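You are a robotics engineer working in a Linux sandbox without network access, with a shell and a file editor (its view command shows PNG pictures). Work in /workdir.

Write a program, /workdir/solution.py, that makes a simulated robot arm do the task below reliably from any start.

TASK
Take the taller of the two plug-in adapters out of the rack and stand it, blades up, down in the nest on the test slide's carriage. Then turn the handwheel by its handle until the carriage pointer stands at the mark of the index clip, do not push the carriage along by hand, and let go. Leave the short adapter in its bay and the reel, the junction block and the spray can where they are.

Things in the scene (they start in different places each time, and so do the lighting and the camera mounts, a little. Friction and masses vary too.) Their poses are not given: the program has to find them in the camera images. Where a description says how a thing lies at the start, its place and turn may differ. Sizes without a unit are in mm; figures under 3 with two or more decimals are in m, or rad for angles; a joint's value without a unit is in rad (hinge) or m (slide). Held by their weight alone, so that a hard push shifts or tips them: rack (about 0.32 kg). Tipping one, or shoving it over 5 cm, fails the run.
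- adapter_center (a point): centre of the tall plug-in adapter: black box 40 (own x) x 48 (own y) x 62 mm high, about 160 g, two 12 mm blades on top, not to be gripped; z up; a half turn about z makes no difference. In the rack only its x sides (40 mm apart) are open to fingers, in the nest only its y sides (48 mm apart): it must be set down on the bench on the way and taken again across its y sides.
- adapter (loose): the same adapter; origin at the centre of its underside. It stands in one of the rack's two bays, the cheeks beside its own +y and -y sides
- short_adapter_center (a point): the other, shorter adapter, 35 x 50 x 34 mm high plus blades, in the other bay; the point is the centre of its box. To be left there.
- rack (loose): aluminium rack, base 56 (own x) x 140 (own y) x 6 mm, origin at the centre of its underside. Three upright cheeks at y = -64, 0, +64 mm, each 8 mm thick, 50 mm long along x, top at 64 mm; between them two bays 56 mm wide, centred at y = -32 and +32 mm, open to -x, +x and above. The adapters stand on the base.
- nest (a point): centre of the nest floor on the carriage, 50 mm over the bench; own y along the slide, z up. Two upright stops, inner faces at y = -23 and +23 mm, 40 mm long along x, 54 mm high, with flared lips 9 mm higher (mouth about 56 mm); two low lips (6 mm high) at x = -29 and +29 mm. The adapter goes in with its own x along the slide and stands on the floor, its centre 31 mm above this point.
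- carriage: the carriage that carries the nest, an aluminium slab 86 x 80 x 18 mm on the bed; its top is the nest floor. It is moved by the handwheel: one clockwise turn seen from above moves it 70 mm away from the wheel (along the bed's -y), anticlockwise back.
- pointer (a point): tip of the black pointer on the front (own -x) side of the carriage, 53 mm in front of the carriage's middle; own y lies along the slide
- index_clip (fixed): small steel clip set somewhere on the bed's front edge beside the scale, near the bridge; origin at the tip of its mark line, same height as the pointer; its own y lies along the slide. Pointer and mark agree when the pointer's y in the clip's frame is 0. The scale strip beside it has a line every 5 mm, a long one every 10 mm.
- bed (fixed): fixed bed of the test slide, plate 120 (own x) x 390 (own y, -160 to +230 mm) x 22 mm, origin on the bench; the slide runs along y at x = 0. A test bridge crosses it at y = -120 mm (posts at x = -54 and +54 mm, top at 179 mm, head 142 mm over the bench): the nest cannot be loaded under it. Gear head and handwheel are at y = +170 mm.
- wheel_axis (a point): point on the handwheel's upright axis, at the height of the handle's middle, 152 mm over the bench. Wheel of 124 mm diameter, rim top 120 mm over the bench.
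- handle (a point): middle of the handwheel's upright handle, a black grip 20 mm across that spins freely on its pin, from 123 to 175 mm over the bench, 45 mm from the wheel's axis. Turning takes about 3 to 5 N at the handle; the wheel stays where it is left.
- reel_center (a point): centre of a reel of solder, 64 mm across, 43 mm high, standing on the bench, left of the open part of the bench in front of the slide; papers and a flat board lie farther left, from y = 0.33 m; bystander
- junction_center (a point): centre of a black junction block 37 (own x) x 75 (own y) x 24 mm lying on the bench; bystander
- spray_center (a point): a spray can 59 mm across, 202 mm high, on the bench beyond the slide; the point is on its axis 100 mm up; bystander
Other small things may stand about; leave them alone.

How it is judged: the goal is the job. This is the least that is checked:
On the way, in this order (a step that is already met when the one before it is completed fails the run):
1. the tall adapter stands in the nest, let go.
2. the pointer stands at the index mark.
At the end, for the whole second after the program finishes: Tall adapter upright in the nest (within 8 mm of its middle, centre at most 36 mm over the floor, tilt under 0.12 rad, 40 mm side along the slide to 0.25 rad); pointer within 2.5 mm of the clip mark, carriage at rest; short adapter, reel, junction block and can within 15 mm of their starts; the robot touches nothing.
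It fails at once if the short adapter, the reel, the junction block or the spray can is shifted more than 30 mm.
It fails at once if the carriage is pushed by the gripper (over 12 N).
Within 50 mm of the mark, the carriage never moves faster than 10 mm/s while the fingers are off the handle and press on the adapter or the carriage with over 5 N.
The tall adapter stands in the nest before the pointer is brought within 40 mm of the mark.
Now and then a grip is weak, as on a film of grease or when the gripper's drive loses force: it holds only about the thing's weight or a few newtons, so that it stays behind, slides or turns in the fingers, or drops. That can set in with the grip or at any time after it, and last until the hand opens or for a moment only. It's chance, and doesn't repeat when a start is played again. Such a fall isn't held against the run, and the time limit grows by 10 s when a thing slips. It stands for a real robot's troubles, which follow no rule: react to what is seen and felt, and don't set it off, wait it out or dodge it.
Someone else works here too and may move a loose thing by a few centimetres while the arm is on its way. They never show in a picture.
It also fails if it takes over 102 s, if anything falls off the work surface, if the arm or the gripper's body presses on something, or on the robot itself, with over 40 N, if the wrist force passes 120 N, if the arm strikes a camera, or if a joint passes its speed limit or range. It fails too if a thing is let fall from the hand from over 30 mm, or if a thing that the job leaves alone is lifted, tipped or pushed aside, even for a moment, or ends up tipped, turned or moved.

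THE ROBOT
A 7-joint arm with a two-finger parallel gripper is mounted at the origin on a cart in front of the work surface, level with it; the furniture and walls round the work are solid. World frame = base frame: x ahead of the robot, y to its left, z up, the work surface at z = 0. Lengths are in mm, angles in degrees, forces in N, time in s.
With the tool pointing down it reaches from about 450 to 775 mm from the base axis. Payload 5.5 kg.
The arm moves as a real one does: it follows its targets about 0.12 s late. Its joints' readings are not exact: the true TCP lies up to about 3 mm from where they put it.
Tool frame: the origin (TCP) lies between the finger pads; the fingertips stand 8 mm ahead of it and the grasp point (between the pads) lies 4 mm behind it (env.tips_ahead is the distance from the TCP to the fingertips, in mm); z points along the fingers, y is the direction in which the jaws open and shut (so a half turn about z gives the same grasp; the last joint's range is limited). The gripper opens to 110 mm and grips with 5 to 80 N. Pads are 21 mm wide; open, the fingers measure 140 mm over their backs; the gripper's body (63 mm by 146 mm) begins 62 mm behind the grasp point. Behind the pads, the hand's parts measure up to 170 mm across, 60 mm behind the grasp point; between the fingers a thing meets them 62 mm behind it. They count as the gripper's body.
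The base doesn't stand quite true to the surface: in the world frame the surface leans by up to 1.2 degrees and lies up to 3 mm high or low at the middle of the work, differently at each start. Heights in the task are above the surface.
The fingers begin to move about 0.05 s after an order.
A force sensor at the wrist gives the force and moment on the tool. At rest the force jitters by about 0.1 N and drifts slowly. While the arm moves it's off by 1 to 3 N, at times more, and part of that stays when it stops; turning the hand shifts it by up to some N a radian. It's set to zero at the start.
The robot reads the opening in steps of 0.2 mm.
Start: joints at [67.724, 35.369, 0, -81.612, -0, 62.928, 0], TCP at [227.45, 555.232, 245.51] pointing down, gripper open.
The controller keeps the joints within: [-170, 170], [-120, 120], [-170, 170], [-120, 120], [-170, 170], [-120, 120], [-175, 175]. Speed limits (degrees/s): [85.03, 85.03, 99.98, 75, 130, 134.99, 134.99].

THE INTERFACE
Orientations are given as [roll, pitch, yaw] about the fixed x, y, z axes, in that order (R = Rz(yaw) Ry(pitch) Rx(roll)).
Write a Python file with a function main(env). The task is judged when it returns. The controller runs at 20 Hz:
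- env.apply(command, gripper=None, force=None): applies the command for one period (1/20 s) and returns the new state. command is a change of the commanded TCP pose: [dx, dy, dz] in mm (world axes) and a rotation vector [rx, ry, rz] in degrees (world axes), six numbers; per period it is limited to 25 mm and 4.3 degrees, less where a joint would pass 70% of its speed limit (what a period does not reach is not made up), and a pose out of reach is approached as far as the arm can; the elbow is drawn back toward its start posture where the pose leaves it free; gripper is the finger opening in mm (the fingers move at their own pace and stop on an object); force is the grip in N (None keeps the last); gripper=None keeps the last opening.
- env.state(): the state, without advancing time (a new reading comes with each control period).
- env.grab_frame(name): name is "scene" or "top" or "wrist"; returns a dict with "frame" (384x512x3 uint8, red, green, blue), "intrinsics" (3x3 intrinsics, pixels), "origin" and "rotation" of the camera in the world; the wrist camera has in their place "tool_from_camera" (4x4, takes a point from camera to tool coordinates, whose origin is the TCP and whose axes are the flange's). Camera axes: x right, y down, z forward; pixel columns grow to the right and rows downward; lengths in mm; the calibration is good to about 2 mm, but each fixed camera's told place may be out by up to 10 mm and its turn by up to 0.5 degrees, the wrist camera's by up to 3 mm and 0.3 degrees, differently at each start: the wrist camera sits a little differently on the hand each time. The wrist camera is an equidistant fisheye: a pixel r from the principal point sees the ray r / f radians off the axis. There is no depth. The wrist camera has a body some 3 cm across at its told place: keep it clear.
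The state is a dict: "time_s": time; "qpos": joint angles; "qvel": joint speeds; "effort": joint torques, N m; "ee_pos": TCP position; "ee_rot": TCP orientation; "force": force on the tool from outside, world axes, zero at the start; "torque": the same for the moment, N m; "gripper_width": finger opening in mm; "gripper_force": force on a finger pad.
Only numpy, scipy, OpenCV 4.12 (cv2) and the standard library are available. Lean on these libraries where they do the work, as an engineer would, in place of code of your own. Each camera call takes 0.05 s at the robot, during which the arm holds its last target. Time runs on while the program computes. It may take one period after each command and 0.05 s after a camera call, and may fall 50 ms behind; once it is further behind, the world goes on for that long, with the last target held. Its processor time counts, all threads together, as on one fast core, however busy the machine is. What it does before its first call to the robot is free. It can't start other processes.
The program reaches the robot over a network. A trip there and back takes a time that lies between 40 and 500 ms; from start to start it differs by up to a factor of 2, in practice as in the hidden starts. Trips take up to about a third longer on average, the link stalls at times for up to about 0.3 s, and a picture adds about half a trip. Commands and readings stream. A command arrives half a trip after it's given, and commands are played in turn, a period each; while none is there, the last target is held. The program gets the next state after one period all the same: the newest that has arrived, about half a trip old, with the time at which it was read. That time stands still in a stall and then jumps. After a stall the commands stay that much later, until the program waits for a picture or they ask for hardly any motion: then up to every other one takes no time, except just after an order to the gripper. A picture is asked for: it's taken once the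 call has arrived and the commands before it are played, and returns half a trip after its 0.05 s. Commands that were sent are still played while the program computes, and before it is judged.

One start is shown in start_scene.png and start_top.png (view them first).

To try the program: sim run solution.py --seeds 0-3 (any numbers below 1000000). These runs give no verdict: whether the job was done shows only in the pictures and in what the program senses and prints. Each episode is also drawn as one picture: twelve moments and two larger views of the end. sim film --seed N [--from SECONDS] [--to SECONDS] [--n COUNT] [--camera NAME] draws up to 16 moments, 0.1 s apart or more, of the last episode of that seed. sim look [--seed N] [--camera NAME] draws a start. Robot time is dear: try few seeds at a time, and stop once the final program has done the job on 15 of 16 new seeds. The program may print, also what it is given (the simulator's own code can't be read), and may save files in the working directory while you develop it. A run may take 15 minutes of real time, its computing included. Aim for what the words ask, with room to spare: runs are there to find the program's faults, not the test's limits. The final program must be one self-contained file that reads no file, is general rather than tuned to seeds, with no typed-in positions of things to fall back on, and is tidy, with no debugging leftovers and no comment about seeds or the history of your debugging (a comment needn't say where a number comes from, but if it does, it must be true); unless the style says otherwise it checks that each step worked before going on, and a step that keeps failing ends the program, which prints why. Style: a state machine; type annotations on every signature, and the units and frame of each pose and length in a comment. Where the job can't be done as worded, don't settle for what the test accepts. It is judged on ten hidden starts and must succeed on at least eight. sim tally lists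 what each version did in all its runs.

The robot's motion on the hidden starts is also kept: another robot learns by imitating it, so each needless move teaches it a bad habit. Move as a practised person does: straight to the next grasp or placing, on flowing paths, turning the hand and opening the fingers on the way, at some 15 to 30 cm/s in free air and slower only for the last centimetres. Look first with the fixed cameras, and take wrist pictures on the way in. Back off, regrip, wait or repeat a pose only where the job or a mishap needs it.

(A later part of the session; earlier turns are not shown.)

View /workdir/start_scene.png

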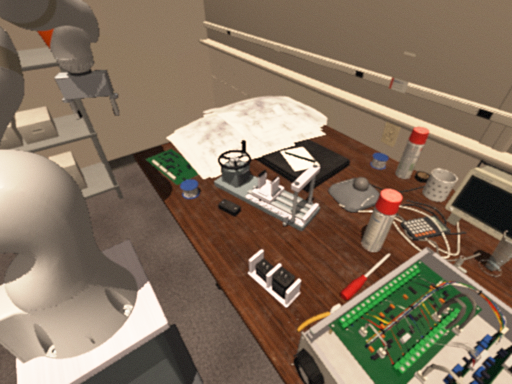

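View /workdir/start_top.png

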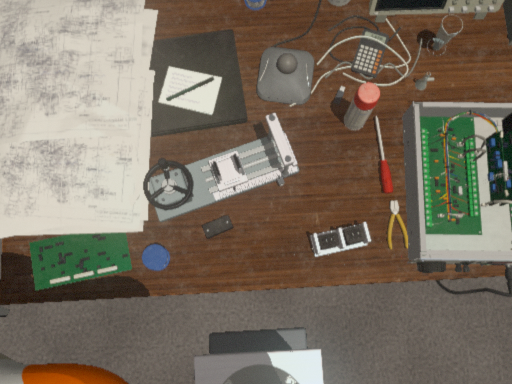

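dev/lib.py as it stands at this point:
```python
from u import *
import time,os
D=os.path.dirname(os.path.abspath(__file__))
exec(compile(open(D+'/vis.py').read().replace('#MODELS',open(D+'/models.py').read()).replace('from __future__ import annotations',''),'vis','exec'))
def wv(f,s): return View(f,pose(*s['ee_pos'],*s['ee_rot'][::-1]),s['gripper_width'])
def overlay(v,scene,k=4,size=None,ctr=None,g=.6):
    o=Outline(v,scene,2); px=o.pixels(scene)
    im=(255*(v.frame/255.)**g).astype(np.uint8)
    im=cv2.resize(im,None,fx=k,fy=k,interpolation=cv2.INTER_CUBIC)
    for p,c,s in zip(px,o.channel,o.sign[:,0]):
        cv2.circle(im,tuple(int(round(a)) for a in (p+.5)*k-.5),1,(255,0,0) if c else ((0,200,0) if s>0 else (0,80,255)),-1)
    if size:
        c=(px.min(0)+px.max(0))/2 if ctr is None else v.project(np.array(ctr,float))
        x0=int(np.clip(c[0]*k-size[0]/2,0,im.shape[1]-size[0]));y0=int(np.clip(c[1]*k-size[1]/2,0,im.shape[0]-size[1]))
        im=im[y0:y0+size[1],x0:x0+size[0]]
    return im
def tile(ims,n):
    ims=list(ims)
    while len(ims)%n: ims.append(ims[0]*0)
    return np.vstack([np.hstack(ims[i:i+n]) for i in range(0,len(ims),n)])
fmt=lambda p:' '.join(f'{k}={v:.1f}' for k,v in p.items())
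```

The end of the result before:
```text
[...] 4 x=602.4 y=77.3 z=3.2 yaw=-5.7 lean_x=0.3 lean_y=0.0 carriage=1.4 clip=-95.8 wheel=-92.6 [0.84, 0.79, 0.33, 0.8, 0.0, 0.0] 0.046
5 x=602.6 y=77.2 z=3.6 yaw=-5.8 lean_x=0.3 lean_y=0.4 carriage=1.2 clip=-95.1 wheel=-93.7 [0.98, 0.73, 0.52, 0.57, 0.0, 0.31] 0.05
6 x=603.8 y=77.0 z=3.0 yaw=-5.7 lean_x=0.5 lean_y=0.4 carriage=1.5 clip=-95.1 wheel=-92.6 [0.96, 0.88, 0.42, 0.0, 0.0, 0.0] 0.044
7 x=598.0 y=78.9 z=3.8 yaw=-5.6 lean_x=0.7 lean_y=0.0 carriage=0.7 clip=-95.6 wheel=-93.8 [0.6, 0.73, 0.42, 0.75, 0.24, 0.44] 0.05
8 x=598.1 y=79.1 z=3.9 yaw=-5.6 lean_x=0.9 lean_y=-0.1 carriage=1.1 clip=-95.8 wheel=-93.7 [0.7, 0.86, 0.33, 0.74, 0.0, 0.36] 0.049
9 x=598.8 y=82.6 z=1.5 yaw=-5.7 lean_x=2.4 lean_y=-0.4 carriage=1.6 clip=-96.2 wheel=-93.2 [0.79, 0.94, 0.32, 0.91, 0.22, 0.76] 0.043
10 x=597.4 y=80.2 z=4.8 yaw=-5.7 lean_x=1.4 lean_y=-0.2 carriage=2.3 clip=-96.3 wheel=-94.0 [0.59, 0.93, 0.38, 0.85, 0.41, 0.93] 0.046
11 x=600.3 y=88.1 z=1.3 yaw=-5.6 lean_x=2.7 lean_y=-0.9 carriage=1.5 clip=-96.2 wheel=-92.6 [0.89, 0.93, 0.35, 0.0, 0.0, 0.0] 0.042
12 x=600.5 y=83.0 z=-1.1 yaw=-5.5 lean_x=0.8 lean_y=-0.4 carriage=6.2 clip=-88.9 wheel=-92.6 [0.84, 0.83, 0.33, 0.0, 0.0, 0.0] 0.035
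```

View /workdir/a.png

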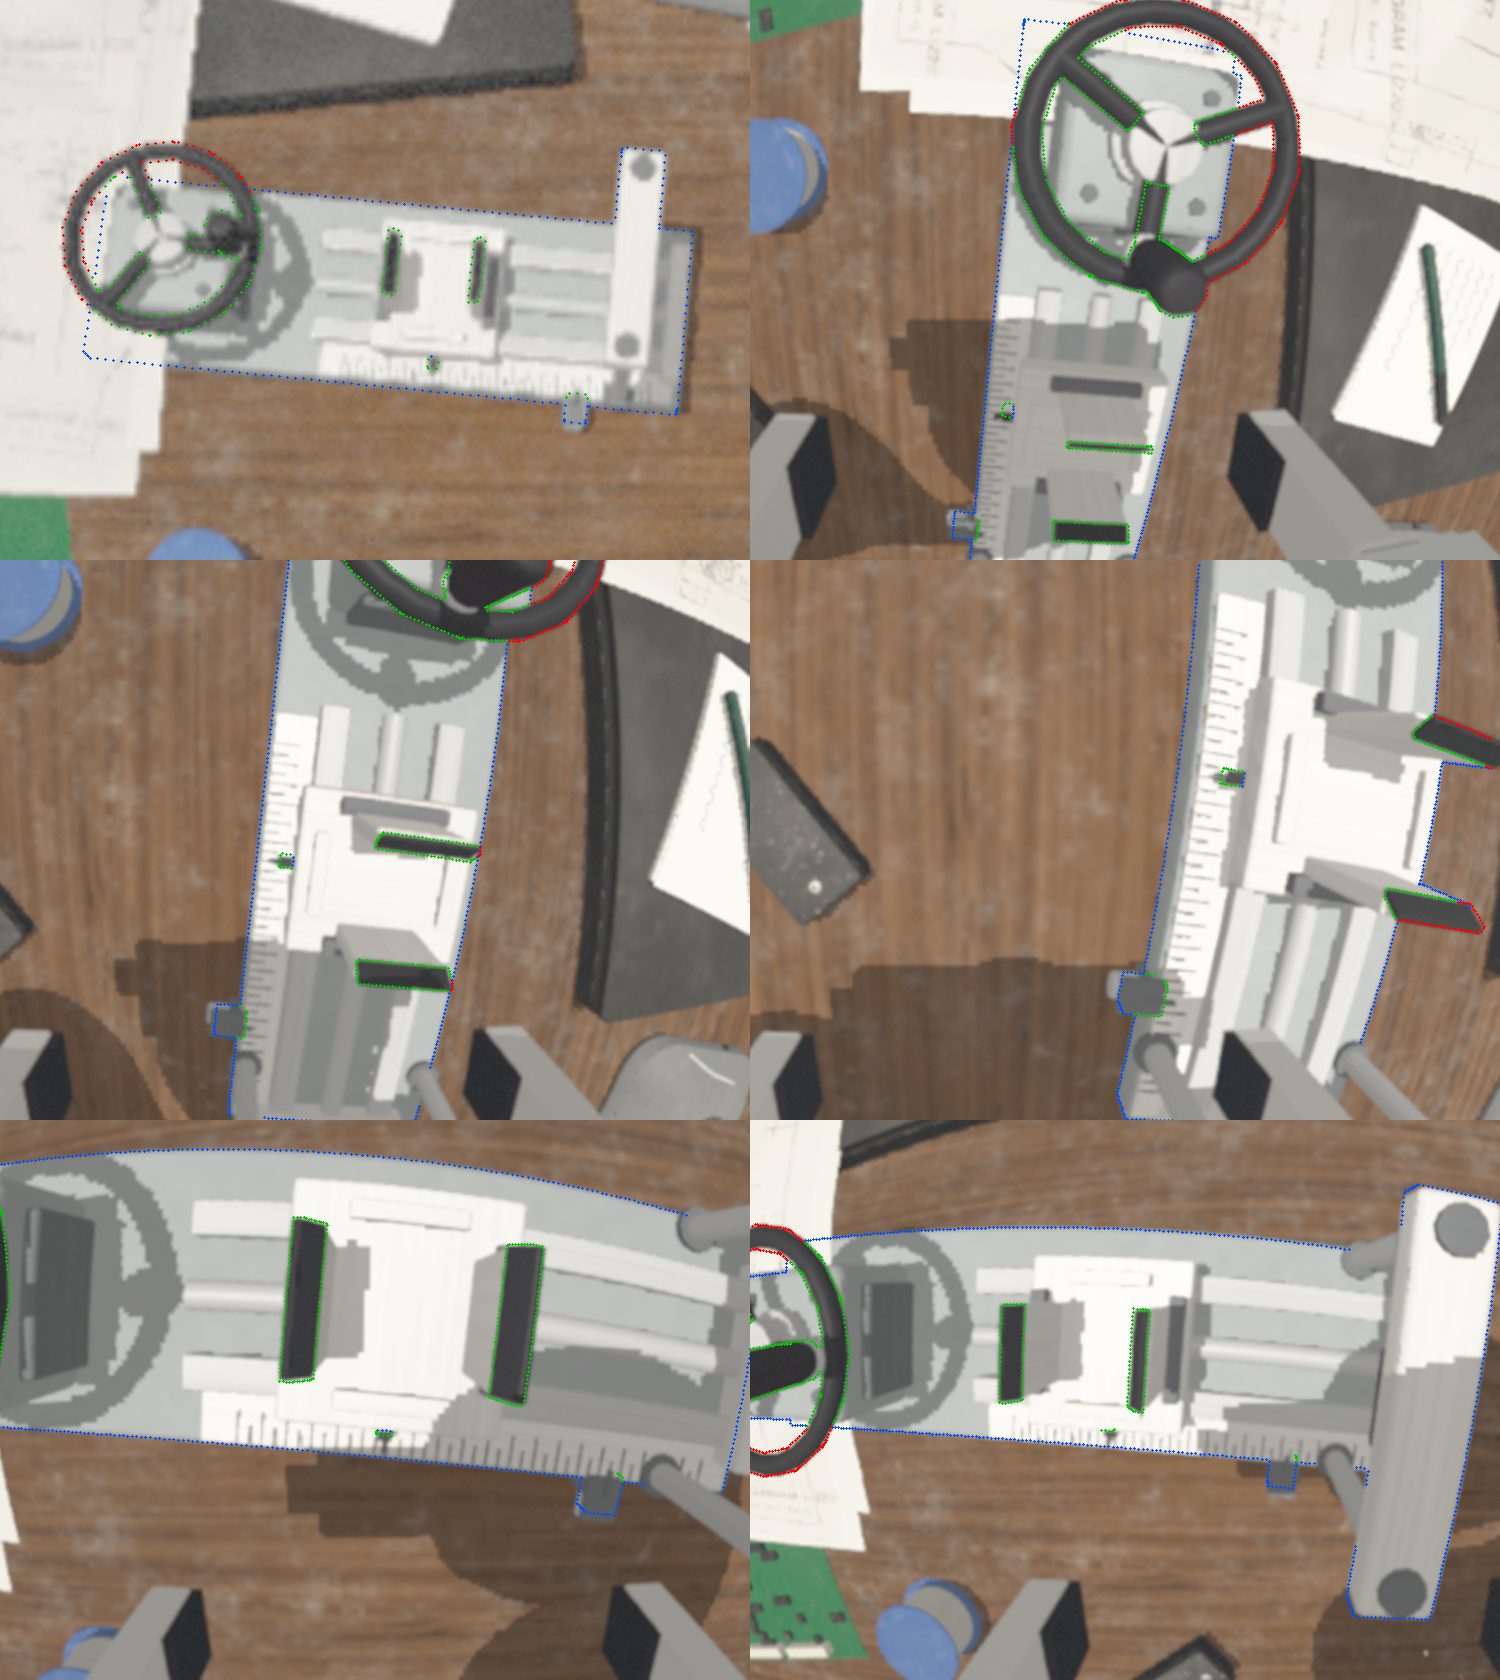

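```bash
cd /workdir/dev; cat > t2.py <<'E'
from lib import *
import lib
d=pickle.load(open('../data/c1.pkl','rb'));W=[wv(*a) for a in d['w']][1:12];top=View(d['top'])
S=dict(cx0=-76,cx1=-58,chy=7,cz0=14,cz1=27,px0=-50,phy=2.5,pz0=24,pz1=29,ly=26.5,lz=108,la=30,lt=1.5,ll=5,R=56,r=6,rz=114,sr=6,bx=66,by=13,bz=165,h0=9,h1=10,hz=167,gx=38,gz=92,sy=29)
def build(S):
    globals().update(S); L=lib
    L.BED = Body((Tone.LIGHT, box((-60, 60), (-160, 230), (0, 22))),(Tone.LIGHT, box((-gx, gx), (170-gx, 170+gx), (22, gz))),
           (Tone.LIGHT, box((-bx, bx), (-120-by, -120+by), (bz, 179))),(Tone.UNKNOWN, box((-20, 20), (-135, -105), (142, 165))),
           *[(Tone.UNKNOWN, post(x, -120, (8, 22), (8, 165), sides=6)) for x in (-54, 54)])
    L.CARRIAGE = Body((Tone.LIGHT, box((-43, 43), (-40, 40), (32, 50))),
                *[(Tone.LIGHT, box((-20, 20), sorted((s*23,s*sy)), (50, 104))) for s in (-1,1)],
                *[(Tone.BLACK, carry(pose(y=side * ly, z=lz, roll=-side * la), box((-20, 20), (-lt,lt), (-ll,ll)))) for side in (-1, 1)],
                (Tone.BLACK, box((px0, -42), (-phy, phy), (pz0,pz1))))
    L.CLIP = Body((Tone.STEEL, box((cx0,cx1), (-chy,chy), (cz0,cz1))))
    L.RIM = Body(*[(Tone.BLACK, np.vstack([carry(pose(yaw=a + d) @ pose(R, 0, rz, roll=90), post(0, 0, (r, 0), sides=8)) for d in (0, 22.5)])) for a in np.arange(0, 360, 22.5)])
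    L.SPOKES = Body(*[(Tone.BLACK, carry(pose(z=rz, yaw=a, pitch=90), post(0, 0, (sr, 16), (sr, 54), sides=8))) for a in (0, 120, 240)])
    L.HANDLE = Body((Tone.BLACK, post(45, 0, (h0, 123), (h1, hz), (7, 173), (2, 175))))
g=dict(x=601,y=78,z=3.5,yaw=-5.7,lean_x=0.5,lean_y=0.2,carriage=1.2,clip=-95.5,wheel=-93)
sp=dict(x=10,y=10,z=4,yaw=5,lean_x=.3,lean_y=.3,carriage=.05,clip=.05,wheel=1)
build(S);P=[scan(v,slide_model,g,dict(x=np.arange(-8,9,2),y=np.arange(-8,9,2))) for v in W]
def cost(b,P):
    c=0;n=0
    for v,p in zip(W,P):
        sc=slide_model(p);o=Outline(v,sc,1.5);e,st=o.match(sc,3);m=((o.pixels(sc)-e)*o.normal).sum(1)
        k=np.where(st>.15,np.minimum(m*m,2.5)**.5,1.4)
        if b is not None:k=k[o.body==b]
        c+=k.sum();n+=len(k)
    return c/n
grp={2:'cx0 cx1 chy cz0 cz1',1:'px0 phy pz0 pz1 ly lz la lt ll',3:'R r rz',4:'sr',0:'bx by bz gx gz',5:'h0 h1 hz'}
for it,st in enumerate((1.5,1,1,.5,.5,.25)):
    P=[refine(v,slide_model,{**p,**{k:g[k] for k in('clip','carriage','lean_x','lean_y')}},sp,(4,2,2)).params for v,p in zip(W,P)]
    for k,b in(('clip',2),('carriage',1)):
        g[k]+=min((-st/3,0,st/3),key=lambda e:cost(b,[{**p,k:g[k]+e} for p in P])); P=[{**p,k:g[k]} for p in P]
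    for b,ks in grp.items():
        build(S);c0=cost(b,P)
        for k in ks.split():
            for s in (1,-1):
                T={**S,k:S[k]+s*st*(3 if k in('la','cz0','gz','bz') else .4 if k in('lt','r','sr','phy') else 1)};build(T);c=cost(b,P)
                if c<c0: S,c0=T,c;break
        print(b,round(c0,3),end='; ')
    build(S);print(fmt(S),g['clip'],g['carriage'],flush=True)
ims=[]
for v,p in zip(W,P):
    r_=refine(v,slide_model,p,{**sp,'clip':5,'carriage':5},(3,2,2));print(fmt(r_.params),[round(r_.support(b),2) for b in range(6)])
    ims.append(overlay(v,slide_model(r_.params),8,(370,370),carry(placed(r_.params),[-66,r_.params['clip'],25])))
save('../a.png',tile(ims,4))
E
time OMP_NUM_THREADS=1 python3 t2.py
```

View /workdir/a.png

```text
2 0.846; 1 0.562; 3 0.588; 4 0.634; 0 0.479; 5 0.684; cx0=-77.5 cx1=-58.0 chy=7.0 cz0=14.0 cz1=27.0 px0=-50.0 phy=1.9 pz0=25.5 pz1=27.5 ly=26.5 lz=108.0 la=30.0 lt=1.5 ll=5.0 R=56.0 r=6.0 rz=114.0 sr=6.0 bx=66.0 by=13.0 bz=165.0 h0=9.0 h1=10.0 hz=167.0 gx=38.0 gz=92.0 sy=29.0 -95.5 1.2
2 0.662; 
Traceback (most recent call last):
  File "/workdir/dev/t2.py", line 38, in <module>
    T={**S,k:S[k]+s*st*(3 if k in('la','cz0','gz','bz') else .4 if k in('lt','r','sr','phy') else 1)};build(T);c=cost(b,P)
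                                                                                                      ~~~~~^^^
  File "/workdir/dev/t2.py", line 10, in build
    L.CARRIAGE = Body((Tone.LIGHT, box((-43, 43), (-40, 40), (32, 50))),
                 ~~~~^^^^^^^^^^^^^^^^^^^^^^^^^^^^^^^^^^^^^^^^^^^^^^^^^^^
  File "vis", line 77, in __init__
  File "scipy/spatial/_qhull.pyx", line 2492, in scipy.spatial._qhull.ConvexHull.__init__
  File "scipy/spatial/_qhull.pyx", line 356, in scipy.spatial._qhull._Qhull.__init__
scipy.spatial._qhull.QhullError: QH6154 Qhull precision error: Initial simplex is flat (facet 1 is coplanar with the interior point)

While executing:  | qhull i Qt
Options selected for Qhull 2020.2.r 2020/08/31:
  run-id 662329972  incidence  Qtriangulate  _pre-merge  _zero-centrum
  _max-width  7  Error-roundoff 6.3e-14  _one-merge 4.4e-13
  _near-inside 2.2e-12  Visible-distance 1.3e-13  U-max-coplanar 1.3e-13
  Width-outside 2.5e-13  _wide-facet 7.5e-13  _maxoutside 5e-13

precision problems (corrected unless 'Q0' or an error)
      2 degenerate hyperplanes recomputed with gaussian elimination
      2 nearly singular or axis-parallel hyperplanes
      2 zero divisors during back substitute
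      3 zero divisors during gaussian elimination

The input to qhull appears to be less than 3 dimensional, or a
computation has overflowed.

Qhull could not construct a clearly convex simplex from points:
- p1(v4):   -49  -1.5    26
- p2(v3):   -49   1.5    26
- p4(v2):   -42  -1.5    26
- p0(v1):   -49  -1.5    26

The center point is coplanar with a facet, or a vertex is coplanar
with a neighboring facet.  The maximum round off error for
computing distances is 6.3e-14.  The center point, facets and distances
to the center point are as follows:

center point   -47.25    -0.75     26.5

facet p2 p4 p0 distance=    0
facet p1 p4 p0 distance= -0.75
facet p1 p2 p0 distance= -1.8
facet p1 p2 p4 distance=    0

These points either have a maximum or minimum x-coordinate, or
they maximize the determinant for k coordinates.  Trial points
are first selected from points that maximize a coordinate.

The min and max coordinates for each dimension are:
  0:       -49  -2.225e-308  difference=   49
  1:      -1.5       1.5  difference=    3
  2:      26.5      26.5  difference=    0

If the input should be full dimensional, you have several options that
may determine an initial simplex:
  - use 'QJ'  to joggle the input and make it full dimensional
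  - use 'QbB' to scale the points to the unit cube
  - use 'QR0' to randomly rotate the input for different maximum points
  - use 'Qs'  to search all points for the initial simplex
  - use 'En'  to specify a maximum roundoff error less than 6.3e-14.
  - trace execution with 'T3' to see the determinant for each point.

If the input is lower dimensional:
  - use 'QJ' to joggle the input and make it full dimensional
  - use 'Qbk:0Bk:0' to delete coordinate k from the input.  You should
    pick the coordinate with the least range.  The hull will have the
    correct topology.
  - determine the flat containing the points, rotate the points
    into a coordinate plane, and delete the other coordinates.
  - add one or more points to make the input full dimensional.


real	0m16.150s
user	0m14.404s
sys	0m1.672s
```

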